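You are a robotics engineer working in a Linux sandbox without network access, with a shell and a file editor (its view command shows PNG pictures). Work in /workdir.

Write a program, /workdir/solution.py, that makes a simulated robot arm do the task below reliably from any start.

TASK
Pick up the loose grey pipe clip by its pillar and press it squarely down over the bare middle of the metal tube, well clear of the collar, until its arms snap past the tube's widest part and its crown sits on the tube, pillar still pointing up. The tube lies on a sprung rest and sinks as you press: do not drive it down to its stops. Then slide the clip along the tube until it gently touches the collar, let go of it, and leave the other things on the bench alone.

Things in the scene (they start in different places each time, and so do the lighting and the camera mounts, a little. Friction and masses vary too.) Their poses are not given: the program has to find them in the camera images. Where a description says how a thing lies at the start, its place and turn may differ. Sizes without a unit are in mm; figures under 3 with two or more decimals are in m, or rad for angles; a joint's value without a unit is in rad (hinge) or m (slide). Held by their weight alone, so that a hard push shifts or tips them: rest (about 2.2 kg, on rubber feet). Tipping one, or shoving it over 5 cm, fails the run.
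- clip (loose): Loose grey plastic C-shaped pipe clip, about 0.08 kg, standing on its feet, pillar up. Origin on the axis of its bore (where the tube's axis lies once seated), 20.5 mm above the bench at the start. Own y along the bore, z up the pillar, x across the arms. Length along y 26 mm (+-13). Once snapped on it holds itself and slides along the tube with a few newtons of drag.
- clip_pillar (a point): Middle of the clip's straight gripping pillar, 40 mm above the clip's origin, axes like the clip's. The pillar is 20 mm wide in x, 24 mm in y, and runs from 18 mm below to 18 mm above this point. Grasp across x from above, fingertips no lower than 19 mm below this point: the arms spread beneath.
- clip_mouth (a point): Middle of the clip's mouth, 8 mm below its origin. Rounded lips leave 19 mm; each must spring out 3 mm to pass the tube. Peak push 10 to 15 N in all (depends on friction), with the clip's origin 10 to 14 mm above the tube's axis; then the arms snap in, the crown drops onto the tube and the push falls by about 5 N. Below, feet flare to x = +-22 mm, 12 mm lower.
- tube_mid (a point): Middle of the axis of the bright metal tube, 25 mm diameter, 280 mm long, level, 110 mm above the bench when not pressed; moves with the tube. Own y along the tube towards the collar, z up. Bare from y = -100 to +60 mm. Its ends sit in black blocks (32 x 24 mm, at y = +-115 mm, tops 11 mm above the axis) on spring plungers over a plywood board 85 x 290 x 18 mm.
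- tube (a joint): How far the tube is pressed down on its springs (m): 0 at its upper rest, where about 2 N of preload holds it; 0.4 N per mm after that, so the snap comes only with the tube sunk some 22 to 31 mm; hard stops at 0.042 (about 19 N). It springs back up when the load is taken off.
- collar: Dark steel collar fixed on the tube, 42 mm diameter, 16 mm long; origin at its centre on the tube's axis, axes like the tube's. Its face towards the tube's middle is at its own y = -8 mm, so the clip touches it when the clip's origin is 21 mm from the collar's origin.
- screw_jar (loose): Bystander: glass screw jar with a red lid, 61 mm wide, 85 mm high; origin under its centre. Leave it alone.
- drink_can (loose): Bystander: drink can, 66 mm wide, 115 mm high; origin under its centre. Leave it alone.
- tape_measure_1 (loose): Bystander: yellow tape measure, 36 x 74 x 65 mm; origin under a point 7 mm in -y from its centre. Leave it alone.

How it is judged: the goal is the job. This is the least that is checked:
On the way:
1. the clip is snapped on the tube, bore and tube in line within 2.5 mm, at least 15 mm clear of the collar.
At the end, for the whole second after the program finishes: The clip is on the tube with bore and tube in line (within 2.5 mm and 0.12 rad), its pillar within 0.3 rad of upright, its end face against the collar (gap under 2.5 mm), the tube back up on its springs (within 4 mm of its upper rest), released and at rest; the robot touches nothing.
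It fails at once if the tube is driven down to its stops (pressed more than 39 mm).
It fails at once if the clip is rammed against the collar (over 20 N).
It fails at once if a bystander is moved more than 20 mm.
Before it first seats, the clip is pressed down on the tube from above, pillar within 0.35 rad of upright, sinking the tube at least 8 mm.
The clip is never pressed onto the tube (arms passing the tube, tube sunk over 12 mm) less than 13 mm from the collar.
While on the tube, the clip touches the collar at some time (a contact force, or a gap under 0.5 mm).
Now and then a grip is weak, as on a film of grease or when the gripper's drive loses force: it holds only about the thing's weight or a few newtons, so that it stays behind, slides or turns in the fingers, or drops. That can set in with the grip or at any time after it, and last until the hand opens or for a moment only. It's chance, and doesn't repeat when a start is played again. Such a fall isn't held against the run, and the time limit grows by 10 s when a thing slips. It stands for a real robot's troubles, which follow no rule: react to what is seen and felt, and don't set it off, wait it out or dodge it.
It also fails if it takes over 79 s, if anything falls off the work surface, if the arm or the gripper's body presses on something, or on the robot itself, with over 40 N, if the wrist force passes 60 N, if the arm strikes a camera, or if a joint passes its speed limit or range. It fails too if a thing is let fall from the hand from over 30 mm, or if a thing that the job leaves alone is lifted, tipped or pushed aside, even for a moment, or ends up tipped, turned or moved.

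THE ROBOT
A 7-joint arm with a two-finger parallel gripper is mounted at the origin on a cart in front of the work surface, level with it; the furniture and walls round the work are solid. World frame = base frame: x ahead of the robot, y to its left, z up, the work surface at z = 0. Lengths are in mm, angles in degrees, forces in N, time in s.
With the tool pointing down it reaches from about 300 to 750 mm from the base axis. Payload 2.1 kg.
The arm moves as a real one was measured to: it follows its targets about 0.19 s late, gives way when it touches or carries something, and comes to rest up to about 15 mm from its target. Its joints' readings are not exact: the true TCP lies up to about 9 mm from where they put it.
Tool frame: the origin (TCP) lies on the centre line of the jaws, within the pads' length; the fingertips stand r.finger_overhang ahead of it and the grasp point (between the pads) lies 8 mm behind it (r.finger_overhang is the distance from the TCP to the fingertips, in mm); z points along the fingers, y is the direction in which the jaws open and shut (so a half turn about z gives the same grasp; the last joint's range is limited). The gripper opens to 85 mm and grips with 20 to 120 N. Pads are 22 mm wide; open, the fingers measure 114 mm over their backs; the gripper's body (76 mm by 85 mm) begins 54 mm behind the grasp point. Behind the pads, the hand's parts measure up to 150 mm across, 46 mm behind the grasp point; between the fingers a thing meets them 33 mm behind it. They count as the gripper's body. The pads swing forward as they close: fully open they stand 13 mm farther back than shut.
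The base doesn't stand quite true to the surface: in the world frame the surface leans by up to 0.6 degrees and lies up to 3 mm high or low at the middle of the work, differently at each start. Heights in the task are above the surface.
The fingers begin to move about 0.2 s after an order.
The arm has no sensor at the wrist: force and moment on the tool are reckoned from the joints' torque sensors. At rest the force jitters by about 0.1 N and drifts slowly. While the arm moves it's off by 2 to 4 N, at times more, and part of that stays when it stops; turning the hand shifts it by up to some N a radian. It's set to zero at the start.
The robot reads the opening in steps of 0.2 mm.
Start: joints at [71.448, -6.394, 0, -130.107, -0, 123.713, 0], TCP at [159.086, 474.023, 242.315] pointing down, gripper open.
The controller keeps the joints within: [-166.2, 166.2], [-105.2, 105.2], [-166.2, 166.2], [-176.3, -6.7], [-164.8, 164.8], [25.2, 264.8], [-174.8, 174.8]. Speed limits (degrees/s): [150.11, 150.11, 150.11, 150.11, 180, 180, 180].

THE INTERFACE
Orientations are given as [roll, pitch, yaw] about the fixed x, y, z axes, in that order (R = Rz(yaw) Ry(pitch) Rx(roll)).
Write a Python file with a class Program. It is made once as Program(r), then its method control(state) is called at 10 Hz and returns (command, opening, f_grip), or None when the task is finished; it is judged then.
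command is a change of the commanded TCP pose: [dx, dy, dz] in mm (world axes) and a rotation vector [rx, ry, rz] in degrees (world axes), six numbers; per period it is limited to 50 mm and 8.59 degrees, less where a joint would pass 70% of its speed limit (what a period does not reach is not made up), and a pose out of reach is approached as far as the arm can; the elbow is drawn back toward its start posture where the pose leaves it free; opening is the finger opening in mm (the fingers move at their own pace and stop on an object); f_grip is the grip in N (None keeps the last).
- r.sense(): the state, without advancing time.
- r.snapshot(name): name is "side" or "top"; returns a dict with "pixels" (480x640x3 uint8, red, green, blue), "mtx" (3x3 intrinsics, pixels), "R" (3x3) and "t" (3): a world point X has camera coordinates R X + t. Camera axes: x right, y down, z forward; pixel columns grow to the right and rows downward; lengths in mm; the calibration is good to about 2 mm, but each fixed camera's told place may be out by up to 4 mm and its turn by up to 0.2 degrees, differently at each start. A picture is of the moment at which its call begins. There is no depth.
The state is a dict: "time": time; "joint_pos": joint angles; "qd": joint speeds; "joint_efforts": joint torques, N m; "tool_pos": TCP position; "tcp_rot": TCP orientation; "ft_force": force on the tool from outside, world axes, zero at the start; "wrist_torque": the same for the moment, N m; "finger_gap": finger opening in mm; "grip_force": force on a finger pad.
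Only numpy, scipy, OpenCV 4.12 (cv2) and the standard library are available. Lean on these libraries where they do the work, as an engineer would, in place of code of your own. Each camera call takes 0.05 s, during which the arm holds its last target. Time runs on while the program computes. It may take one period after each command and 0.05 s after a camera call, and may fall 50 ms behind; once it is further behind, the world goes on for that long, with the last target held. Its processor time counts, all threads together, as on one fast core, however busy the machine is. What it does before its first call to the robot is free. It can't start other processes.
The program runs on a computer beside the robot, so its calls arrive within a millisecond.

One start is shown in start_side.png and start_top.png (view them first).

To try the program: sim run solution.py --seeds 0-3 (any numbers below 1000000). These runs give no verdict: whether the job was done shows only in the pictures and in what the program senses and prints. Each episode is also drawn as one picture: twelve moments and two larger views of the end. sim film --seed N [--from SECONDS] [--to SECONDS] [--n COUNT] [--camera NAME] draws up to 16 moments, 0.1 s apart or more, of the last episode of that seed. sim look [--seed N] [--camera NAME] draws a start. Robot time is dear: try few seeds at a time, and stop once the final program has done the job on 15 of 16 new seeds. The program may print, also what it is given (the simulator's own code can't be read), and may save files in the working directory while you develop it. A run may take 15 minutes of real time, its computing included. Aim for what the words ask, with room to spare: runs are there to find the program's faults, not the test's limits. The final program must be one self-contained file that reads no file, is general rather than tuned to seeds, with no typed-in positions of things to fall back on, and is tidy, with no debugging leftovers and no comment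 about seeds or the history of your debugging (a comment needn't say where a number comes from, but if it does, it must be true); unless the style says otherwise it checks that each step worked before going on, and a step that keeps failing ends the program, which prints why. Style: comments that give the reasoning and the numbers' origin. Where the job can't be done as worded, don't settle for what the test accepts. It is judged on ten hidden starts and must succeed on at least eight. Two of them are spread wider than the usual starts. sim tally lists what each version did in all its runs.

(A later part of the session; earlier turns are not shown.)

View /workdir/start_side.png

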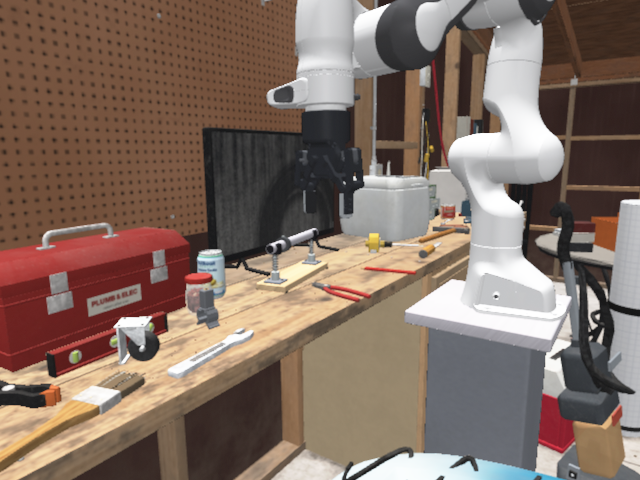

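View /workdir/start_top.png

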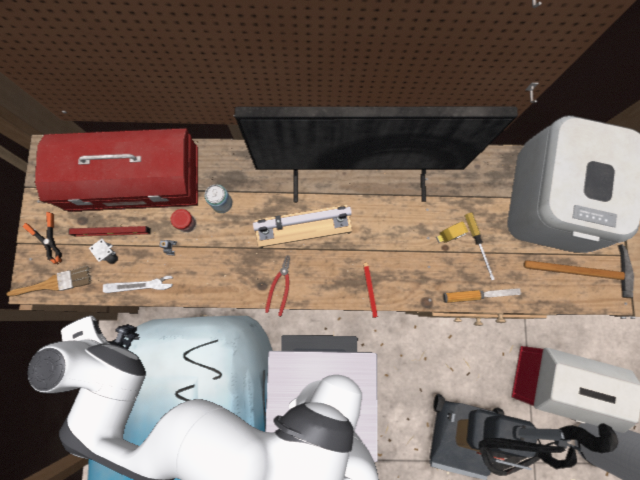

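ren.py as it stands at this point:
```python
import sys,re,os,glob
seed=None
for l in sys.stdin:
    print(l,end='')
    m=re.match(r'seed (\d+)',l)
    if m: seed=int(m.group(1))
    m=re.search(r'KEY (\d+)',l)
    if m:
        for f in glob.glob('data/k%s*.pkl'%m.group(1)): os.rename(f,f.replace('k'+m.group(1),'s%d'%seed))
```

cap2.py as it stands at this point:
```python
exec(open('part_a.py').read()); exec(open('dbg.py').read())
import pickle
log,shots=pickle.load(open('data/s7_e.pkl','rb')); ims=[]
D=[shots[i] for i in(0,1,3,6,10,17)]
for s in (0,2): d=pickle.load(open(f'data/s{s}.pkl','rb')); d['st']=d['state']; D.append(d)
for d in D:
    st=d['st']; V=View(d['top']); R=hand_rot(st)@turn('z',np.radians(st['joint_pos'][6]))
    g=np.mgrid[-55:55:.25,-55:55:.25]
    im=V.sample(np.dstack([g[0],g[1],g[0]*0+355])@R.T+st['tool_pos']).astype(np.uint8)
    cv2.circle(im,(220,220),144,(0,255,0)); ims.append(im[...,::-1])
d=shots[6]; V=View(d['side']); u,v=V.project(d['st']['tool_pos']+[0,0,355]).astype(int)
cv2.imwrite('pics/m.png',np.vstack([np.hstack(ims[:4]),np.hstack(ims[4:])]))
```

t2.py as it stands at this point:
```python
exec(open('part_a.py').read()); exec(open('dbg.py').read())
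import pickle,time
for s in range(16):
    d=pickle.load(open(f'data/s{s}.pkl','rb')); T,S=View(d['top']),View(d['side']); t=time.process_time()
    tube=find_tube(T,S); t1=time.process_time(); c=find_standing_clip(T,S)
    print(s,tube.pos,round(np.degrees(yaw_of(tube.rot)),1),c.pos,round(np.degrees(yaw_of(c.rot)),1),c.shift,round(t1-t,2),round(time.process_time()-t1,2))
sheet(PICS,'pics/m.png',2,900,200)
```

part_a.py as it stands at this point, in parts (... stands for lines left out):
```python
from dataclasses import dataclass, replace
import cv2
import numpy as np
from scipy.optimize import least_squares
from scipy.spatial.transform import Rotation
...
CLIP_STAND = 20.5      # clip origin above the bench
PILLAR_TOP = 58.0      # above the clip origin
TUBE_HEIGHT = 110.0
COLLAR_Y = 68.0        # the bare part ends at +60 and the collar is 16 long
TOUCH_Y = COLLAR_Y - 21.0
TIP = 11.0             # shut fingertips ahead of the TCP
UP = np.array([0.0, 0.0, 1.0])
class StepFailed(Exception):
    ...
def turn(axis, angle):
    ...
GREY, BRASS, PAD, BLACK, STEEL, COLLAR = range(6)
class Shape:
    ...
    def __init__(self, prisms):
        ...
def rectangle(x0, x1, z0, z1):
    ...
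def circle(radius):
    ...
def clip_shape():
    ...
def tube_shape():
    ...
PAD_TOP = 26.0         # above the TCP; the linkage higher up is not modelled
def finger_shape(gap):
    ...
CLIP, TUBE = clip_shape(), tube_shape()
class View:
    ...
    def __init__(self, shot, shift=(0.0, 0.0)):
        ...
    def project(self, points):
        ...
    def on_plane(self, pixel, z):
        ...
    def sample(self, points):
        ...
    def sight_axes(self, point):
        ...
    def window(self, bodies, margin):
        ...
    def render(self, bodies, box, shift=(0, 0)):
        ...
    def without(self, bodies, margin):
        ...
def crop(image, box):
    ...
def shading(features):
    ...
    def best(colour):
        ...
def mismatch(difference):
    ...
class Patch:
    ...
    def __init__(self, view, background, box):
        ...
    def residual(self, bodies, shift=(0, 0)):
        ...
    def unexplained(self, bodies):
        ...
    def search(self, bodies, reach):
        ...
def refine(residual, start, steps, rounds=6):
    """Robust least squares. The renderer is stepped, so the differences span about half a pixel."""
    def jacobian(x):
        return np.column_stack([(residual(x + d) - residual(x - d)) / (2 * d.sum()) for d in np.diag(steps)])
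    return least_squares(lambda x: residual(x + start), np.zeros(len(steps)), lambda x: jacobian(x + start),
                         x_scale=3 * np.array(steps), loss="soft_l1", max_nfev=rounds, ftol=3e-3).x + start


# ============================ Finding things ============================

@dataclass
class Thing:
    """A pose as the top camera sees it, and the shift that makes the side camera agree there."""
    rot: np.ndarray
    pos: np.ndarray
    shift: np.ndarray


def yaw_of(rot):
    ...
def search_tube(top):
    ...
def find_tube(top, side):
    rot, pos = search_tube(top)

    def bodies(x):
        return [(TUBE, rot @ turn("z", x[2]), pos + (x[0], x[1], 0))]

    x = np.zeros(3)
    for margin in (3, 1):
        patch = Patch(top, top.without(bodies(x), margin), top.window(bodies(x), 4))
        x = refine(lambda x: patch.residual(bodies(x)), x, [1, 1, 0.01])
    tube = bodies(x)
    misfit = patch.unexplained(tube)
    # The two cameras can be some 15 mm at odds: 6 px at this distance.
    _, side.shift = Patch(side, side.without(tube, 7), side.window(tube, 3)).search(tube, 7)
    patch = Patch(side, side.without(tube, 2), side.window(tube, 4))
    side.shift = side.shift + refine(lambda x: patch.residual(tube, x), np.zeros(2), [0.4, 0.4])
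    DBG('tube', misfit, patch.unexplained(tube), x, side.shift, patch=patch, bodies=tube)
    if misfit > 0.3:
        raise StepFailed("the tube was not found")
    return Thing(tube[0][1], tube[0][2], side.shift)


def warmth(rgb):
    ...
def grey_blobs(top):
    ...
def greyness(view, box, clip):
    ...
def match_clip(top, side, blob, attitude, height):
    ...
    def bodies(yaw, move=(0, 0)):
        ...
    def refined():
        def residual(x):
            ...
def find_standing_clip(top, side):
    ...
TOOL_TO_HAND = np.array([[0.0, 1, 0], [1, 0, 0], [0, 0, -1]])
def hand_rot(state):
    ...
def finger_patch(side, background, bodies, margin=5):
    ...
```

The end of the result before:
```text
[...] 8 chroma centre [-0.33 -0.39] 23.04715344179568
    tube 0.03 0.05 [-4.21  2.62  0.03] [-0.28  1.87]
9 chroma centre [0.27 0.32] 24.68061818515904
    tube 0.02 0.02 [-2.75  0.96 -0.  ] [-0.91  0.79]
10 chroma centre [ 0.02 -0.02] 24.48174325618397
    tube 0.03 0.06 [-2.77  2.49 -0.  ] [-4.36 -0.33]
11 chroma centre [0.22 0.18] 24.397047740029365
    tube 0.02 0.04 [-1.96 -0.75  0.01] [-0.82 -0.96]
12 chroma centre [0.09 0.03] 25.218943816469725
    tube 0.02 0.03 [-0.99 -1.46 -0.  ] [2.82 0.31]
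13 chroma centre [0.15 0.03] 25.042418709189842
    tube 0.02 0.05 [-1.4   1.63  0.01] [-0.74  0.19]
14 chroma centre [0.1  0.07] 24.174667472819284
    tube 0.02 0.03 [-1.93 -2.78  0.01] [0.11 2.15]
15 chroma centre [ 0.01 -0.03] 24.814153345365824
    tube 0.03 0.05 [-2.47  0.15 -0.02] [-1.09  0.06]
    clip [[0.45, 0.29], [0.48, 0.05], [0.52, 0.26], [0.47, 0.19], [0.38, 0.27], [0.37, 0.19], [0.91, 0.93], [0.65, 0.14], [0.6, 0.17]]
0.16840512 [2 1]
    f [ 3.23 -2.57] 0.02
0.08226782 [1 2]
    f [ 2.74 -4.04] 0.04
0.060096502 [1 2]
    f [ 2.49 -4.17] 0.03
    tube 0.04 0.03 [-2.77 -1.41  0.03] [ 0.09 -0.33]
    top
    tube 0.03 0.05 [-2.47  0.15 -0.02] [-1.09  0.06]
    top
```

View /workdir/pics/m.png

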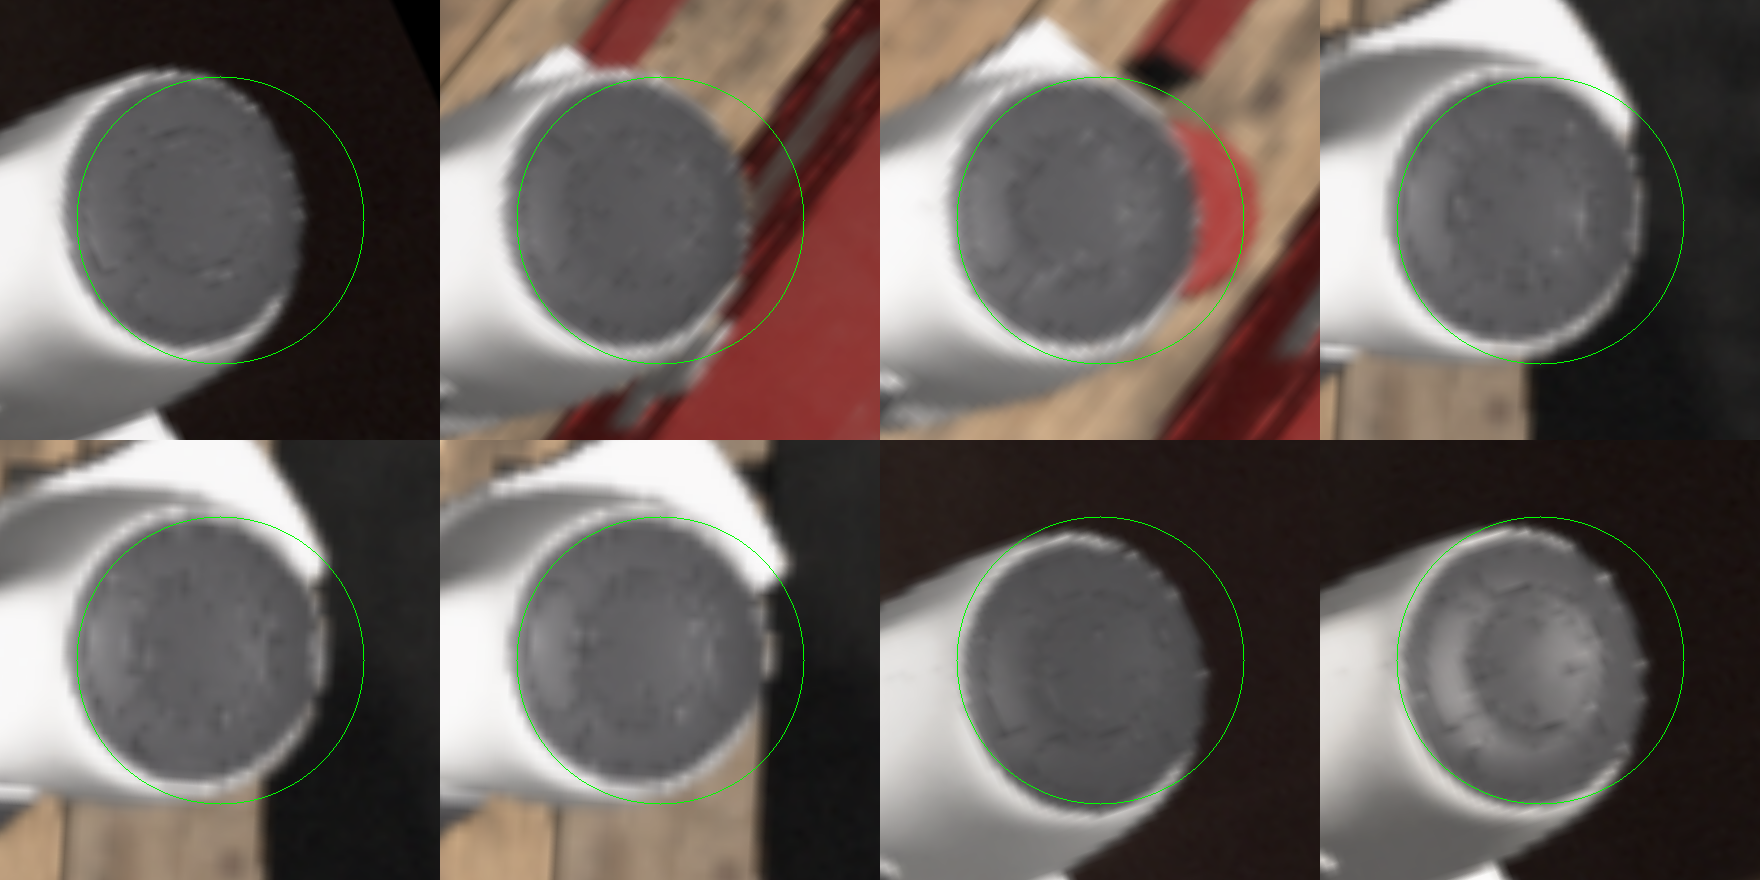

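```bash
cd /workdir; cat >> part_a.py <<'E'


CAP_RADIUS, CAP_SLANT, CAP_CENTRE = 34.0, np.radians(-12), np.array([0.0, 0.0, 348.0])


def find_cap(top, state):
    """Where the top camera sees the dark round cap on the wrist, and where the joints put it.

    From above the arm hides its own hand, but this cap sits on the hand's axis.
    """
    link = hand_rot(state) @ turn("z", np.radians(state["joint_pos"][6]))   # undo the last joint
    told = state["tool_pos"] + link @ CAP_CENTRE
    plane = (link @ turn("x", CAP_SLANT))[:, :2]
    grid = np.dstack(np.mgrid[-58:59, -58:59])
    rim = np.linalg.norm(grid[18:-18, 18:-18], axis=2) - CAP_RADIUS
    ring = np.float32(np.sign(rim) * (abs(rim) < 4))
    scores = cv2.matchTemplate(top.sample(told + grid @ plane.T).mean(axis=2), ring, cv2.TM_CCOEFF)
    centre = np.array(cv2.minMaxLoc(scores)[3][::-1]) - 18.0
    angles = np.arange(48) * np.pi / 24
    rays, radii = np.column_stack([np.cos(angles), np.sin(angles)]), CAP_RADIUS + np.arange(-6, 6, 0.25)
    for _ in range(2):
        colour = top.sample(told + (centre + rays[:, None] * radii[:, None]) @ plane.T)
        # The edge: where a ray is first half way to its greatest departure from the cap's colour.
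        departure = np.linalg.norm(colour - colour[:, :1], axis=2)
        edge = radii[np.argmax(departure > 0.5 * np.minimum(departure.max(axis=1, keepdims=True), 120), axis=1)]
        fit = least_squares(lambda x: rays @ x[:2] + x[2] - edge, [0, 0, CAP_RADIUS], loss="soft_l1", f_scale=0.5)
        centre = centre + fit.x[:2]
    DBG('cap', centre, fit.x[2], np.median(abs(fit.fun)))
    good = abs(fit.x[2] - CAP_RADIUS) < 2.5 and np.median(abs(fit.fun)) < 1.5
    return (told + plane @ centre if good else None), told
E
cat > cap3.py <<'E'
exec(open('part_a.py').read()); exec(open('dbg.py').read())
import pickle
log,shots=pickle.load(open('data/s7_e.pkl','rb'))
D=[]
for s in range(16): d=pickle.load(open(f'data/s{s}.pkl','rb')); d['st']=d['state']; D.append(d)
for sl in(-8,-12,-16):
  CAP_SLANT=np.radians(sl); L=[]
  DBG=lambda *a:L.append(np.r_[a[1],a[2:]])
  for d in D+shots[1:]: find_cap(View(d['top']),d['st'])
  L=np.array(L); print(sl,L[:16].mean(0),L[:16].std(0),L[16:].mean(0))
  if sl==-12: print(L)
E
python3 cap3.py
```

```text
-8 [-1.41 -1.51 33.23  0.47] [2.25 2.32 0.11 0.08] [-2.53 -4.17 32.78  0.27]
-12 [-1.34 -1.66 34.07  0.46] [2.21 2.48 0.12 0.12] [-2.53 -4.5  33.28  0.41]
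[[ 2.11  0.15 34.22  0.51]
 [-3.93  0.45 34.02  0.4 ]
 [ 0.84 -0.13 34.37  0.73]
 [-0.24 -4.89 33.92  0.44]
 [-2.   -0.68 33.83  0.44]
 [-0.1  -2.05 34.07  0.37]
 [-3.14 -4.33 34.01  0.57]
 [-3.86 -5.82 34.05  0.58]
 [-0.83 -4.07 34.07  0.53]
 [ 1.27  1.56 34.08  0.41]
 [-0.46 -1.43 34.21  0.55]
 [-4.7  -5.78 34.1   0.41]
 [-1.65 -0.63 34.1   0.58]
 [ 1.51  0.64 34.02  0.33]
 [-5.18  1.89 34.06  0.33]
 [-1.03 -1.36 33.97  0.21]
 [-2.81 -5.62 33.54  0.46]
 [-2.72 -4.92 33.39  0.33]
 [-2.6  -4.67 33.13  0.37]
 [-2.68 -4.65 33.18  0.2 ]
 [-2.88 -4.67 33.31  0.36]
 [-2.44 -4.61 33.38  0.5 ]
 [-2.53 -4.65 33.34  0.5 ]
 [-2.47 -4.61 33.32  0.55]
 [-2.51 -4.5  33.33  0.45]
 [-2.54 -4.67 33.18  0.42]
 [-2.48 -4.45 33.31  0.53]
 [-2.42 -4.48 33.26  0.28]
 [-2.45 -4.22 33.22  0.33]
 [-2.3  -4.08 33.21  0.42]
 [-2.39 -4.14 33.19  0.52]
 [-2.38 -3.92 33.24  0.3 ]
 [-2.39 -4.   33.22  0.41]
 [-2.54 -4.14 33.33  0.46]]
-16 [-1.56 -1.65 35.26  1.11] [2.2  2.65 0.13 0.17] [-2.54 -4.8  33.9   0.84]
```

```bash
cd /workdir; sed -i 's/^CAP_RADIUS, CAP_SLANT, CAP_CENTRE = .*/# The dark cap on the wrist, fitted to pictures: a slanted disc, 345 mm up the hand from the TCP.\nCAP_RADIUS, CAP_SLANT, CAP_CENTRE = 33.0, np.radians(-9), np.array([0.0, 0.0, 345.0])/' part_a.py
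cat >> part_a.py <<'E'


GRIP_HEIGHT = 38.0     # TCP above the clip origin: fingertips 13 mm below the pillar's middle (19 allowed)


def held_clip(rot, tcp, hold):
    """The clip as a body; `hold` is how it has slid along y and down (mm) and swung (rad) in the pads."""
    along, down, swing = hold
    rot_clip = rot @ turn("x", swing)
    return CLIP, rot_clip, tcp + rot @ (0, along, -down) - rot_clip @ (0, 0, GRIP_HEIGHT)


def find_hand(top, side, background, state, holding):
    """The TCP as the cameras see it less the TCP as the joints tell it, and the clip's `hold`.

    The side camera fixes the two directions across its line of sight from the fingers;
    the wrist cap in the top camera gives the third.
    """
    rot, tcp, fingers = hand_rot(state), state["tool_pos"], finger_shape(state["finger_gap"])
    axes = side.sight_axes(tcp)
    to_mm = np.linalg.inv((side.project(tcp + axes.T[:2]) - side.project(tcp)).T)
    cap_seen, cap_told = find_cap(top, state)

    def offset(across):
        sideways = axes[:, :2] @ across
        if cap_seen is None:
            return sideways
        # Weighted by the expected errors: 2 mm for the cap, 6 mm for trusting the joints.
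        per_mm = top.sight_axes(cap_told)[:, :2].T
        slope, miss = per_mm @ axes[:, 2], per_mm @ (cap_seen - cap_told - sideways)
        return sideways + axes[:, 2] * (slope @ miss) / (slope @ slope + (2 / 6) ** 2)

    def bodies(x):
        at = tcp + offset(x[:2])
        return [(fingers, rot, at)] + ([held_clip(rot, at, x[2:])] if holding else [])

    holds = [(0, down, swing) for down in (0, 9, 18) for swing in (0, -0.35, 0.35)] if holding else [(0, 0, 0)]
    patch = finger_patch(side, background, sum((bodies(np.r_[0, 0, hold]) for hold in holds), []), 4)
    found = [(*patch.search(bodies(np.r_[0, 0, hold]), 7), hold) for hold in holds]
    _, shift, hold = min(found, key=lambda f: f[0])
    x = np.r_[to_mm @ shift, hold]
    patch = finger_patch(side, background, bodies(x))
    if holding:
        # Sliding and swinging look alike from one camera, so both are held weakly to zero.
        x = refine(lambda x: np.r_[patch.residual(bodies(x)), x[2] / 2, x[4] / 0.06], x, [1, 1, 1.5, 1, 0.04], 8)
    else:
        x[:2] = refine(lambda x: patch.residual(bodies(x)), x[:2], [1, 1])
    misfit = patch.unexplained(bodies(x))
    DBG('hand', misfit, x, offset(x[:2]), np.array([f[0] for f in found]), patch=patch, bodies=bodies(x))
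    if misfit > 0.5:
        raise StepFailed("the clip was not seen in the hand" if holding else "the fingers were not seen")
    return offset(x[:2]), x[2:]


def find_clip_on_tube(top, side, tube):
    """The tube's pose afresh, and the clip's (y, height, roll) on it, or None if it is not there."""
    def bodies(x):
        rot, pos = tube.rot @ turn("z", x[2]), tube.pos + (x[0], x[1], 0)
        return [(TUBE, rot, pos), (CLIP, rot @ turn("y", x[5]), pos + rot @ (0, x[3], x[4]))]

    tries = [np.array([0, 0, 0, y, 0, roll]) for y in np.arange(TOUCH_Y, -60, -6) for roll in (0, -0.3, 0.3)]
    every = [bodies(x)[1] for x in tries] + bodies(tries[0])
    patches = [Patch(view, background, view.window(every, 2)) for view, background in
               zip((top, side), tube.backgrounds)]

    def residual(x):
        return np.concatenate([patch.residual(bodies(x)) for patch in patches])

    x = min(tries, key=lambda x: np.sum(patches[0].residual(bodies(x)) ** 2))
    x = refine(residual, x, [1, 1, 0.01, 1, 1, 0.03], 8)
    gain = patches[0].unexplained(bodies(x)) / patches[0].unexplained(bodies(x)[:1])
    DBG('ontube', x, gain, patch=patches[0], bodies=bodies(x))
    DBG('ontube', patches[1].unexplained(bodies(x)), patch=patches[1], bodies=bodies(x))
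    (_, rot, pos), (_, clip_rot, clip_pos) = bodies(x)
    if gain > 0.7:
        return tube, None
    return replace(tube, rot=rot, pos=pos), Thing(clip_rot, clip_pos, tube.shift)
E
python3 - <<'E'
s=open('part_a.py').read()
s=s.replace("    shift: np.ndarray\n","    shift: np.ndarray\n    backgrounds: tuple = ()   # the top and side pictures with the thing painted over\n")
s=s.replace("return Thing(tube[0][1], tube[0][2], side.shift)","return Thing(tube[0][1], tube[0][2], side.shift, (top.without(tube, 1), side.without(tube, 1)))")
open('part_a.py','w').write(s)
E
cat > part_b.py <<'E'


# ============================ The arm ============================

PERIOD = 0.1
EVERY_WAY = np.eye(3)


class Arm:
    """Leads the arm along a goal pose (hand frame, as the joints tell it). Methods yield commands.

    The arm is soft (about 0.6 N/mm measured in z) and sticks some mm short of its target,
    so an integrator adds a bias to the goal.
    """

    def __init__(self, state):
        self.state = state
        self.pos, self.rot = state["tool_pos"].copy(), hand_rot(state)
        self.sent = self.pos, self.rot
        self.past = deque([self.sent] * 3, maxlen=3)   # the arm runs about two periods late
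        self.bias, self.twist = np.zeros(3), np.zeros(3)
        self.opening, self.holding = 85.0, False

    @property
    def tcp(self):
        return self.state["tool_pos"]

    @property
    def force(self):
        return self.state["ft_force"]

    def step(self, servo=EVERY_WAY):
        """One period. `servo` projects on the directions in which position is to be corrected."""
        pos, rot = self.past[0]
        # At speed the lag is not known well enough to tell it from a standing error.
        if np.linalg.norm(self.pos - pos) < 25:
            self.bias = np.clip(self.bias + 0.25 * servo @ (pos - self.tcp), -20, 20)
        if Rotation.from_matrix(self.rot @ rot.T).magnitude() < 0.03:
            error = Rotation.from_matrix(rot @ hand_rot(self.state).T).as_rotvec()
            self.twist = np.clip(self.twist + 0.15 * error, -0.06, 0.06)
        target = self.pos + self.bias, Rotation.from_rotvec(self.twist).as_matrix() @ self.rot
        spin = Rotation.from_matrix(target[1] @ self.sent[1].T).as_rotvec(degrees=True)
        command, self.sent = np.r_[target[0] - self.sent[0], spin], target
        self.past.append((self.pos, self.rot))
        yield command
        if self.holding and self.state["finger_gap"] < 15:   # the pillar is 20 wide
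            self.holding = False
            raise StepFailed("the clip slipped out of the fingers")

    def wait(self, seconds, servo=EVERY_WAY):
        for _ in range(round(seconds / PERIOD)):
            yield from self.step(servo)

    def move(self, pos, rot=None, speed=230.0, push_limit=None):
        """A straight, eased move at a mean `speed` (mm/s) and up to 55 degrees/s."""
        start, start_rot = self.pos, self.rot
        rot = start_rot if rot is None else rot
        spin = Rotation.from_matrix(rot @ start_rot.T).as_rotvec()
        # The last joint cannot pass through its ends, which may mean going the long way round.
        if abs(wrist_angle(start, start_rot) - spin[2] + azimuth(pos) - azimuth(start)) > np.pi:
            spin = spin * (1 - 2 * np.pi / np.linalg.norm(spin))
        seconds = max(np.linalg.norm(pos - start) / speed, np.linalg.norm(spin) / np.radians(55), 0.4)
        resting = self.force[2]
        for u in np.linspace(0, 1, int(seconds / PERIOD) + 2)[1:]:
            u = u * u * (3 - 2 * u)
            self.pos, self.rot = start + u * (pos - start), Rotation.from_rotvec(u * spin).as_matrix() @ start_rot
            yield from self.step()
            if push_limit and self.force[2] - resting > push_limit:
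                raise StepFailed("the hand met something on the way down")

    def settle(self, tolerance=1.0, seconds=1.5):
        """Wait until the TCP has stayed near the goal for 0.3 s, or for at most `seconds`."""
        near = 0
        for _ in range(round(seconds / PERIOD)):
            yield from self.step()
            near = near + 1 if np.linalg.norm(self.tcp - self.pos) < tolerance else 0
            if near == 3:
                return
        if np.linalg.norm(self.tcp - self.pos) > 6:
            raise StepFailed("the arm did not reach its goal")

    def give_way(self, direction, free_force):
        """Move the goal with any force along `direction` that is more than the reading's own error."""
        push = (self.force - free_force) @ direction
        self.pos = self.pos + direction * 0.25 * (push - np.clip(push, -1.5, 1.5))

    def adopt(self):
        """Make the present position the goal without changing the command."""
        self.bias, self.pos = self.bias + self.pos - self.tcp, self.tcp.copy()
        self.past.extend([(self.pos, self.rot)] * 3)

    def facing(self, pos, rot):
        """Of the two hand attitudes that grip alike, the nearer that suits the last joint."""
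        options = [r for r in (rot, rot @ turn("z", np.pi)) if abs(wrist_angle(pos, r)) < np.radians(125)]
        return min(options, key=lambda r: abs(wrist_angle(pos, r) - wrist_angle(self.pos, self.rot)))


def azimuth(pos):
    return np.arctan2(pos[1], pos[0])


def wrist_angle(pos, rot):
    """The last joint's angle, near enough, for a hand pointing down."""
    return (azimuth(pos) - yaw_of(rot) + np.pi / 2) % (2 * np.pi) - np.pi


# ============================ The job ============================

GRIP_FORCE = 80.0      # sliding twists the pillar in the pads with up to 8 N x 45 mm
OPENING = 55.0         # 17 mm spare each side of the pillar, yet slim beside the jar and the can
TRAVEL_Z = 218.0       # TCP height: a held clip's feet pass 28 mm over the collar, the tallest thing
PRESS_Y = -5.0         # on the bare middle, 52 mm short of touching the collar
MAX_SINK = 35.5        # the snap needs up to 31 mm; 39 mm is too far
MAX_PUSH = 17.0        # the snap needs up to 15 N; 39 mm takes 17.6 N
MAX_TRIES = 4


class Program:
    def __init__(self, r):
        self.r = r
        self.arm = Arm(r.sense())
        # The start pose, raised so that the hand hides no part of the work from either camera.
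        self.park = self.arm.pos + 80 * UP
        self.tube = None
        self.background = None      # the side picture of the last survey
        self.steps = self.job()

    def control(self, state):
        self.arm.state = state
        command = next(self.steps, None)
        return None if command is None else (command, self.arm.opening, GRIP_FORCE)

    def view(self, name, thing=None):
        return View(self.r.snapshot(name), thing.shift if thing and name == "side" else (0, 0))

    def job(self):
        """Look, do what is still to be done, and look again; any mishap leads back to the looking."""
        for tries in range(MAX_TRIES + 1):
            try:
                clip, on_tube = yield from self.survey()
                if on_tube and self.finished(clip):
                    print("Done: the clip is on the tube, against the collar.")
                    return
                if tries == MAX_TRIES:
                    break
                offset = yield from self.grasp(clip)
                if on_tube:
                    hold = np.zeros(3)
                else:
                    offset, hold = yield from self.carry()
                if not on_tube or clip.pos[2] - self.tube.pos[2] > 5:
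                    hold = yield from self.press(offset, hold)
                yield from self.slide(offset, hold)
            except StepFailed as why:
                print(f"{self.arm.state['time']:.1f} s: {why}")
            yield from self.let_go()
        print(f"Giving up: the job is still not done after {MAX_TRIES} tries.")

    def survey(self):
        """Park the arm and find the clip; return it and whether it is on the tube."""
        arm = self.arm
        arm.opening = OPENING
        if np.linalg.norm(arm.pos - self.park) > 1:
            swing = turn("z", azimuth(self.park) - azimuth(arm.pos))
            yield from arm.move(self.park, swing @ arm.rot, speed=280)
        yield from arm.wait(0.2)
        top, side = self.view("top"), self.view("side", self.tube)
        self.background = side.rgb
        if self.tube is None:
            self.tube = find_tube(top, side)
        else:
            self.tube, clip = find_clip_on_tube(top, side, self.tube)
            if clip:
                return clip, True
        clip = find_standing_clip(top, side)
        if clip is None:
            raise StepFailed("the clip was not found standing on the bench or on the tube")
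        return clip, False

    def finished(self, clip):
        """Seated (on its lips it would be 14 mm higher), upright and against the collar."""
        _, along, height = (clip.pos - self.tube.pos) @ self.tube.rot
        gap, lean = TOUCH_Y - along, np.arccos(clip.rot[2, 2])
        print(f"Seen: gap to the collar {gap:.1f} mm, bore {height:.1f} mm above the axis, lean {lean:.2f} rad")
        return gap < 1.8 and height < 5 and lean < 0.22

    def look_at_hand(self, near, background):
        side, top = self.view("side", near), self.view("top")
        return find_hand(top, side, background, self.r.sense(), self.arm.holding)

    def grasp(self, clip):
        """Grip the pillar; return the cameras' offset from the joints' reading there."""
        arm = self.arm
        grip = clip.pos + clip.rot[:, 2] * GRIP_HEIGHT
        rot = arm.facing(grip, clip.rot)
        above = grip + rot[:, 2] * 48   # fingertips 21 mm over the pillar, more than all errors together
        yield from arm.move(np.append(above[:2], max(TRAVEL_Z, above[2] + 20)), rot)
        yield from arm.move(above, speed=120)
        yield from arm.settle(2.0)
        offset, _ = self.look_at_hand(clip, self.background)
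        yield from arm.move(above - offset - rot[:, 2] * 8)
        yield from arm.move(grip - offset, speed=45, push_limit=7)
        yield from arm.settle()
        DBG('grasp err', arm.tcp - arm.pos, arm.state['time'])
        arm.opening = 0.0
        for _ in range(20):
            gap = arm.state["finger_gap"]
            yield from arm.step()
            if gap < 30 and abs(arm.state["finger_gap"] - gap) < 0.3:
                break
        yield from arm.wait(0.2)
        DBG('grip', arm.state['finger_gap'], arm.state['grip_force'], arm.force)
        if not 17 < arm.state["finger_gap"] < 22:
            raise StepFailed(f"the jaws shut to {arm.state['finger_gap']:.1f} mm, not on the 20 mm pillar")
        arm.holding = True
        return offset

    def carry(self):
        """Bring the clip's mouth just over the tube; return the offset there and the clip's hold."""
        arm, tube = self.arm, self.tube
        yield from arm.move(np.append(arm.pos[:2], TRAVEL_Z), speed=130)
        place = tube.pos + tube.rot[:, 1] * PRESS_Y
        rot = arm.facing(place, tube.rot)
        yield from arm.move(np.append(place[:2], TRAVEL_Z), rot, speed=200)
        yield from arm.settle(2.0)
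        offset, hold = self.look_at_hand(tube, self.background)
        if abs(hold[2]) > 0.08:   # the clip has swung in the pads: lean the hand to square it
            rot = rot @ turn("x", -hold[2])
        # Feet level with the tube's top: 44 mm apart, they are still clear of it.
        hanging = held_clip(rot, offset, hold)[2]
        yield from arm.move(place + UP * (12.5 + CLIP_STAND) - hanging, rot, speed=50, push_limit=7)
        yield from arm.settle()
        return offset, hold

    def watch(self, offset, guesses):
        """From a side picture: how far the tube is sunk, and how far the clip's bore is above its axis."""
        side, state, tube = self.view("side", self.tube), self.r.sense(), self.tube
        rot, tcp, fingers = hand_rot(state), state["tool_pos"] + offset, finger_shape(state["finger_gap"])
        hold = guesses[0][1]

        def bodies(x):
            return [(fingers, rot, tcp), (TUBE, tube.rot, tube.pos - UP * x[0]),
                    held_clip(rot, tcp, (hold[0], x[1], hold[2]))]

        starts = [np.array([sink, hold[1]]) for sink, hold in guesses]
        patch = finger_patch(side, tube.backgrounds[1], bodies(starts[0]))
        x = min(starts, key=lambda x: np.sum(patch.residual(bodies(x)) ** 2))
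        x = refine(lambda x: patch.residual(bodies(x)), x, [1, 1], 3)
        DBG('watch', state['time'], x, bodies(x)[2][2][2] - bodies(x)[1][2][2], state['ft_force'], patch.unexplained(bodies(x)), patch=patch, bodies=bodies(x))
        return x[0], np.array([hold[0], x[1], hold[2]])

    def bore_height(self, offset, hold):
        """The held clip's origin above the axis of the tube at rest."""
        return held_clip(hand_rot(self.arm.state), self.arm.tcp + offset, hold)[2][2] - self.tube.pos[2]

    def press(self, offset, hold):
        """Press until the side camera shows the crown on the tube; return the clip's hold then."""
        arm, across = self.arm, self.tube.rot[:, 0]
        along_only = np.outer(self.tube.rot[:, 1], self.tube.rot[:, 1])
        free, sink, seated = arm.force.copy(), 0.0, 0
        for _ in range(90):
            push = arm.force[2] - free[2]
            if not seated:
                if sink > MAX_SINK or push > MAX_PUSH:
                    raise StepFailed(f"no snap with the tube sunk {sink:.0f} mm under {push:.0f} N")
                # Arm and springs share each step, so the tube sinks by about 0.6 of it.
                arm.pos = arm.pos - UP * (2.5 if sink < 20 else 1.3)
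            arm.give_way(across, free)
            yield from arm.step(along_only)
            # The snap lets the tube jump up, and so does a pillar that slides in the pads.
            height = self.bore_height(offset, hold)
            sink, hold = self.watch(offset, [(sink + 1, hold), (max(-height, 0), hold), (sink - 4, hold - (0, 6, 0))])
            seated = seated + 1 if sink > 5 and self.bore_height(offset, hold) + sink < 3.5 else 0
            if seated == 3:
                self.free = free
                return hold
        raise StepFailed("the clip did not meet the tube")

    def slide(self, offset, hold):
        """Let the tube up, then run the clip along it until the collar is felt."""
        arm, tube = self.arm, self.tube
        across, along = tube.rot[:, 0], tube.rot[:, 1]
        upward = np.outer(UP, UP)
        free = self.free

        def clip_y():
            return (held_clip(hand_rot(arm.state), arm.tcp + offset, hold)[2] - tube.pos) @ along

        # Staying 2 mm down keeps the crown on the tube, whatever the error in height.
        arm.adopt()
        top = arm.tcp[2] - self.bore_height(offset, hold) - 2
        for _ in range(40):
            arm.pos = arm.pos + UP * np.clip(top - arm.pos[2], -3, 3)
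            arm.give_way(across, free)
            yield from arm.step(upward)
            if abs(arm.tcp[2] - top) < 2 and abs(arm.pos[2] - top) < 0.1:
                break
        drags, start, pressing = [], clip_y(), 0
        for _ in range(120):
            left = TOUCH_Y - clip_y()
            resistance = -(arm.force - free) @ along
            DBG('slide', arm.state['time'], left, resistance, (arm.force-free)@tube.rot, arm.tcp[2]-top, (arm.pos+arm.bias-arm.tcp)@tube.rot)
            if left > 8 and clip_y() - start > 3:
                drags.append(resistance)
            drag = np.median(drags) if drags else 4.0
            pressing = pressing + 1 if resistance > drag + 3 and left < 8 else 0
            if pressing == 2:
                break
            if resistance > 12:
                raise StepFailed(f"the clip jammed {left:.0f} mm from the collar")
            if left < -8:
                raise StepFailed("the hand passed the collar without feeling it: the pillar has slipped")
            arm.pos = arm.pos + along * (2.2 if left > 14 else 0.9)
            arm.give_way(across, free)
            yield from arm.step(upward)
        else:
            raise StepFailed("the clip did not reach the collar")
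        # Take the push off, or the arm would spring forward as the fingers open.
        for _ in range(15):
            if -(arm.force - free) @ along < drag:
                break
            arm.pos = arm.pos - along * 1.5
            arm.give_way(across, free)
            yield from arm.step(upward)

    def let_go(self):
        """Open the hand without springing the arm or the tube, and lift it clear."""
        arm = self.arm
        if arm.holding:
            arm.adopt()
        arm.holding, arm.opening = False, OPENING
        yield from arm.wait(0.8)
        DBG('let go', arm.tcp - arm.pos, arm.force, arm.state['finger_gap'])
        if arm.pos[2] < TRAVEL_Z:
            yield from arm.move(np.append(arm.pos[:2], TRAVEL_Z), speed=100)
E
cat > head.py <<'E'
from collections import deque
E
cat > devtail.py <<'E'

import pickle
_P=Program
class _R:
    def __init__(s,r): s.r=r; s.shots=[]; s.n=0
    def sense(s): return s.r.sense()
    def snapshot(s,n):
        d=s.r.snapshot(n); s.shots.append((n,d,s.r.sense())); return d
class Program(_P):
    def __init__(s,r):
        s.log=[]; super().__init__(_R(r))
    def control(s,st):
        s.log.append(dict(st,goal=s.arm.pos.copy(),bias=s.arm.bias.copy(),holding=s.arm.holding))
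        try: c=super().control(st)
        except Exception:
            import traceback; print(traceback.format_exc()); c=None
        if c is None or st['time']>LIMIT:
            k='%d'%(abs(s.r.shots[0][1]['t'][0])*1e5); print('KEY',k,'t',st['time'])
            pickle.dump((s.log,s.r.shots,PICS,LINES),open('data/k%s_r.pkl'%k,'wb')); return None
        return c
LIMIT=87
LINES=[]
def DBG(*a,patch=None,bodies=None):
    l=' '.join(str(round(float(v),2) if isinstance(v,(float,np.floating)) else v) for v in a); LINES.append(l)
    if a[0] not in('watch','slide','cands','clip'): print(l)
    if patch is not None:
        b=patch.box; I=patch.view.rgb[b[1]:b[3],b[0]:b[2]]; B=patch.background[b[1]:b[3],b[0]:b[2]]
        rows,cols,cover,best=shading(patch.view.render(bodies,b))
        M=B.copy(); M[rows,cols]=(1-cover)*B[rows,cols]+best(I[rows,cols]-(1-cover)*B[rows,cols])
        PICS.append((l[:30],np.clip(np.hstack([I,M]),0,255).astype(np.uint8)))
PICS=[]
np.set_printoptions(precision=2,suppress=True,linewidth=200)
E
cat > go.sh <<'E'
cat head.py part_a.py part_b.py devtail.py $2 > dev.py; sim run dev.py --seeds $1 | python3 ren.py
E
cat > show.py <<'E'
exec(open('dbg.py').read())
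import pickle,sys
log,shots,P,L=pickle.load(open(f'data/s{sys.argv[1]}_r.pkl','rb'))
print('\n'.join(L))
w=[p for p in P if p[0].startswith('watch')]
sheet([p for p in P if not p[0].startswith('watch')]+w[::-max(1,len(w)//6)][::-1],'pics/m.png')
E
sh go.sh 11; python3 show.py 11
```

View /workdir/pics/m.png

```text
seed 11: ran (33.74 s, 1.79 s of it while the program computed)
  peaks (forces smoothed over 0.04 s; joint_speed as a share of its limit): {'wrist_N': 11.59, 'joint_speed': 0.24}
  printed:
    tube 0.03 0.06 [-2.78  2.48 -0.  ] [-4.36 -0.33]
    cap [-2.97 -6.32] 32.85 0.23
    hand 0.04 [5.01 2.19 0.   0.   0.  ] [-6.71 -0.45  3.14] [0.1]
    grasp err [ 2.45  1.2  -0.7 ] 8.96
    grip 18.84 78.36 [-0.24 -0.18  1.  ]
    cap [ 0.3  -5.78] 32.94 0.3
    hand 0.01 [ 4.68  5.06 -2.91  1.62  0.03] [-6.22  0.9   5.44] [0.06 0.19 0.2  0.12 0.2  0.22 0.2  0.25 0.24]
    let go [-0.78  0.06 -1.92] [-1.04 -0.2   1.24] 55.06
    ontube [ 0.09 -0.05 -0.   46.94  0.47 -0.01] 0.2
    ontube 0.03
    Seen: gap to the collar 0.1 mm, bore 0.5 mm above the axis, lean 0.01 rad
    Done: the clip is on the tube, against the collar.
    KEY 1524447 t 32.0333
seed 11 drawn, picture: /workdir/pics/film_20_11.png
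1 run
cands [0.12 0.27 0.62 0.64 0.85 0.89 0.84 0.84]
tube 0.03 0.06 [-2.78  2.48 -0.  ] [-4.36 -0.33]
clip [[0.49, 0.11], [0.44, 0.22], [0.55, 0.08], [0.92, 0.91], [0.37, 0.3], [0.66, 0.17]]
cap [-2.97 -6.32] 32.85 0.23
hand 0.04 [5.01 2.19 0.   0.   0.  ] [-6.71 -0.45  3.14] [0.1]
grasp err [ 2.45  1.2  -0.7 ] 8.96
grip 18.84 78.36 [-0.24 -0.18  1.  ]
cap [ 0.3  -5.78] 32.94 0.3
hand 0.01 [ 4.68  5.06 -2.91  1.62  0.03] [-6.22  0.9   5.44] [0.06 0.19 0.2  0.12 0.2  0.22 0.2  0.25 0.24]
watch 16.04 [-0.03  2.22] 32.18 [-0.1  -0.35  0.02] 0.03
watch 16.19 [-0.01  2.27] 32.06 [ 0.2  -0.45  0.08] 0.03
watch 16.34 [-0.03  1.13] 31.96 [ 0.74 -0.35  0.02] 0.03
watch 16.49 [0.   1.13] 29.66 [ 0.23 -0.61 -0.33] 0.03
watch 16.64 [-0.03  1.17] 27.02 [ 0.16 -0.44  0.04] 0.03
watch 16.79 [-0.03  1.02] 24.84 [-0.35 -0.78 -0.34] 0.03
watch 16.94 [-0.06  0.63] 23.15 [-0.03 -0.23 -0.09] 0.03
watch 17.14 [0.02 1.69] 20.39 [-0.37 -1.49  0.38] 0.03
watch 17.35 [0.04 1.31] 19.29 [-0.59 -1.13 -0.25] 0.03
watch 17.58 [0.   1.31] 17.37 [ 0.89 -0.91  1.24] 0.03
watch 17.73 [0.56 1.14] 17.56 [ 1.05 -0.91  1.46] 0.03
watch 17.93 [1.68 1.27] 17.05 [ 0.66 -0.71  2.86] 0.02
watch 18.08 [2.95 0.96] 17.15 [ 0.79 -0.73  3.03] 0.03
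watch 18.23 [4.47 0.96] 17.03 [ 0.18 -1.36  3.41] 0.02
watch 18.38 [6.08 0.93] 17.06 [-0.22 -0.91  4.48] 0.03
watch 18.6 [8.01 1.32] 16.8 [-0.59 -0.53  5.61] 0.03
watch 18.8 [9.47 0.98] 17.21 [-0.77  0.24  6.4 ] 0.03
watch 18.95 [10.48  0.98] 16.84 [-1.1   0.2   7.11] 0.03
watch 19.1 [12.29  0.83] 17.11 [-1.57 -0.25  7.69] 0.03
watch 19.3 [14.03  1.23] 16.57 [-0.72  0.31  8.22] 0.04
watch 19.51 [15.65  1.47] 16.46 [-1.2   0.55  8.89] 0.04
watch 19.73 [16.85  1.3 ] 16.19 [-1.47 -0.53  9.15] 0.06
watch 19.93 [18.24  1.15] 16.15 [-1.34 -1.2   9.76] 0.08
watch 20.08 [19.22  1.14] 15.69 [-1.61 -0.75  9.88] 0.09
watch 20.28 [20.95  1.17] 15.39 [-2.12  0.63 10.34] 0.12
watch 20.43 [22.03  1.16] 15.14 [-2.25 -0.25 10.21] 0.13
watch 20.58 [22.73  1.09] 14.9 [-2.21 -0.16 11.38] 0.14
watch 20.78 [23.55  1.68] 14.23 [-2.9   0.12 11.82] 0.16
watch 20.93 [24.07  1.33] 14.42 [-3.38  0.09 12.17] 0.16
watch 21.08 [24.56  1.2 ] 14.16 [-3.53  0.6  12.64] 0.16
watch 21.23 [25.01  1.02] 13.83 [-2.52  1.21 13.49] 0.17
watch 21.38 [24.89  0.94] 12.66 [-1.91  0.24 11.72] 0.17
watch 21.53 [14.41 -0.5 ] -0.63 [-0.78  0.02  9.42] 0.05
watch 21.68 [18.97  0.49] -0.29 [-1.89  0.5   9.39] 0.09
watch 21.83 [19.61  1.31] -0.68 [-2.06  0.83  9.93] 0.1
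slide 23.33 51.83 0.67 [ 0.15 -0.67  1.9 ] -1.7 [-4.31 -0.38  4.39]
slide 23.43 51.82 0.48 [ 0.31 -0.48  1.68] -1.28 [-4.36  1.8   4.4 ]
slide 23.53 51.74 1.67 [-0.11 -1.67  1.41] -0.92 [-4.38  3.92  4.36]
slide 23.63 51.62 2.11 [ 0.23 -2.11  1.27] -0.6 [-4.4   6.    4.27]
slide 23.73 51.32 2.65 [ 0.12 -2.65  1.15] -0.3 [-4.42  7.9   4.12]
slide 23.83 50.3 3.36 [ 0.2  -3.36  0.99] 0.0 [-4.44  9.08  3.89]
slide 23.93 48.6 3.1 [-0.07 -3.1   0.91] 0.3 [-4.44  9.58  3.59]
slide 24.03 46.67 3.28 [ 0.62 -3.28  1.88] 0.58 [-4.44  9.86  3.24]
slide 24.13 44.8 3.05 [ 1.11 -3.05  1.66] 0.82 [-4.43 10.2   2.85]
slide 24.23 42.94 2.6 [ 1.16 -2.6   1.44] 1.05 [-4.43 10.55  2.42]
slide 24.33 41.04 3.1 [ 0.4  -3.1   1.89] 1.26 [-4.42 10.85  1.94]
slide 24.43 39.12 3.25 [ 0.85 -3.25  1.78] 1.49 [-4.41 11.15  1.4 ]
slide 24.53 37.21 3.04 [ 2.41 -3.04 -0.39] 1.62 [-4.27 11.45  0.89]
slide 24.63 35.23 3.38 [ 2.05 -3.38 -0.63] 1.64 [-4.01 11.67  0.47]
slide 24.73 33.21 3.55 [ 1.21 -3.55 -0.2 ] 1.59 [-3.98 11.86  0.11]
slide 24.83 31.13 4.23 [ 2.27 -4.23 -0.22] 1.57 [-4.   11.99 -0.27]
slide 24.93 28.91 3.98 [ 2.56 -3.98 -0.42] 1.55 [-3.85 11.97 -0.63]
slide 25.03 26.6 2.92 [ 2.99 -2.92  0.39] 1.53 [-3.64 11.87 -1.  ]
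slide 25.13 24.31 3.99 [ 2.26 -3.99  0.73] 1.51 [-3.31 11.78 -1.36]
slide 25.23 22.05 3.75 [ 2.09 -3.75  1.22] 1.47 [-3.19 11.72 -1.71]
slide 25.33 19.8 4.99 [ 1.78 -4.99  1.1 ] 1.33 [-3.11 11.67 -1.93]
slide 25.43 17.54 4.19 [ 1.94 -4.19  1.44] 1.06 [-3.12 11.6  -1.99]
slide 25.53 15.26 4.9 [ 1.48 -4.9   2.41] 0.76 [-3.07 11.52 -1.96]
slide 25.63 12.94 3.71 [ 1.47 -3.71  3.2 ] 0.5 [-3.13 11.4  -1.89]
slide 25.73 10.69 3.21 [ 0.93 -3.21  3.83] 0.33 [-3.18 10.04 -1.84]
slide 25.83 8.81 3.44 [ 1.5  -3.44  2.84] 0.21 [-3.21  9.04 -1.81]
slide 25.93 7.57 3.2 [ 2.27 -3.2   3.18] 0.13 [-3.24  8.67 -1.78]
slide 26.03 6.72 4.08 [ 1.75 -4.08  2.94] 0.08 [-3.07  8.7  -1.76]
slide 26.13 5.99 3.92 [ 0.51 -3.92  3.01] 0.06 [-3.02  8.85 -1.76]
slide 26.23 5.2 4.4 [ 0.23 -4.4   2.61] 0.04 [-3.04  8.94 -1.76]
slide 26.33 4.33 4.68 [ 0.55 -4.68  2.51] 0.02 [-3.05  8.96 -1.75]
slide 26.43 3.62 5.12 [ 1.07 -5.12  2.12] -0.0 [-3.06  9.11 -1.73]
slide 26.53 3.63 4.93 [ 0.81 -4.93  2.03] -0.07 [-3.07  9.97 -1.66]
slide 26.63 3.61 5.35 [ 0.95 -5.35  1.98] -0.11 [-3.07 10.81 -1.6 ]
slide 26.73 3.59 5.7 [ 0.89 -5.7   1.99] -0.14 [-3.08 11.67 -1.55]
slide 26.83 3.56 6.1 [ 1.01 -6.1   2.09] -0.14 [-3.08 12.51 -1.51]
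slide 26.93 3.54 6.56 [ 1.01 -6.56  1.91] -0.16 [-3.08 13.37 -1.46]
slide 27.03 3.51 6.91 [ 1.02 -6.91  1.91] -0.16 [-3.09 14.22 -1.41]
let go [-0.78  0.06 -1.92] [-1.04 -0.2   1.24] 55.06
ontube [ 0.09 -0.05 -0.   46.94  0.47 -0.01] 0.2
ontube 0.03
```

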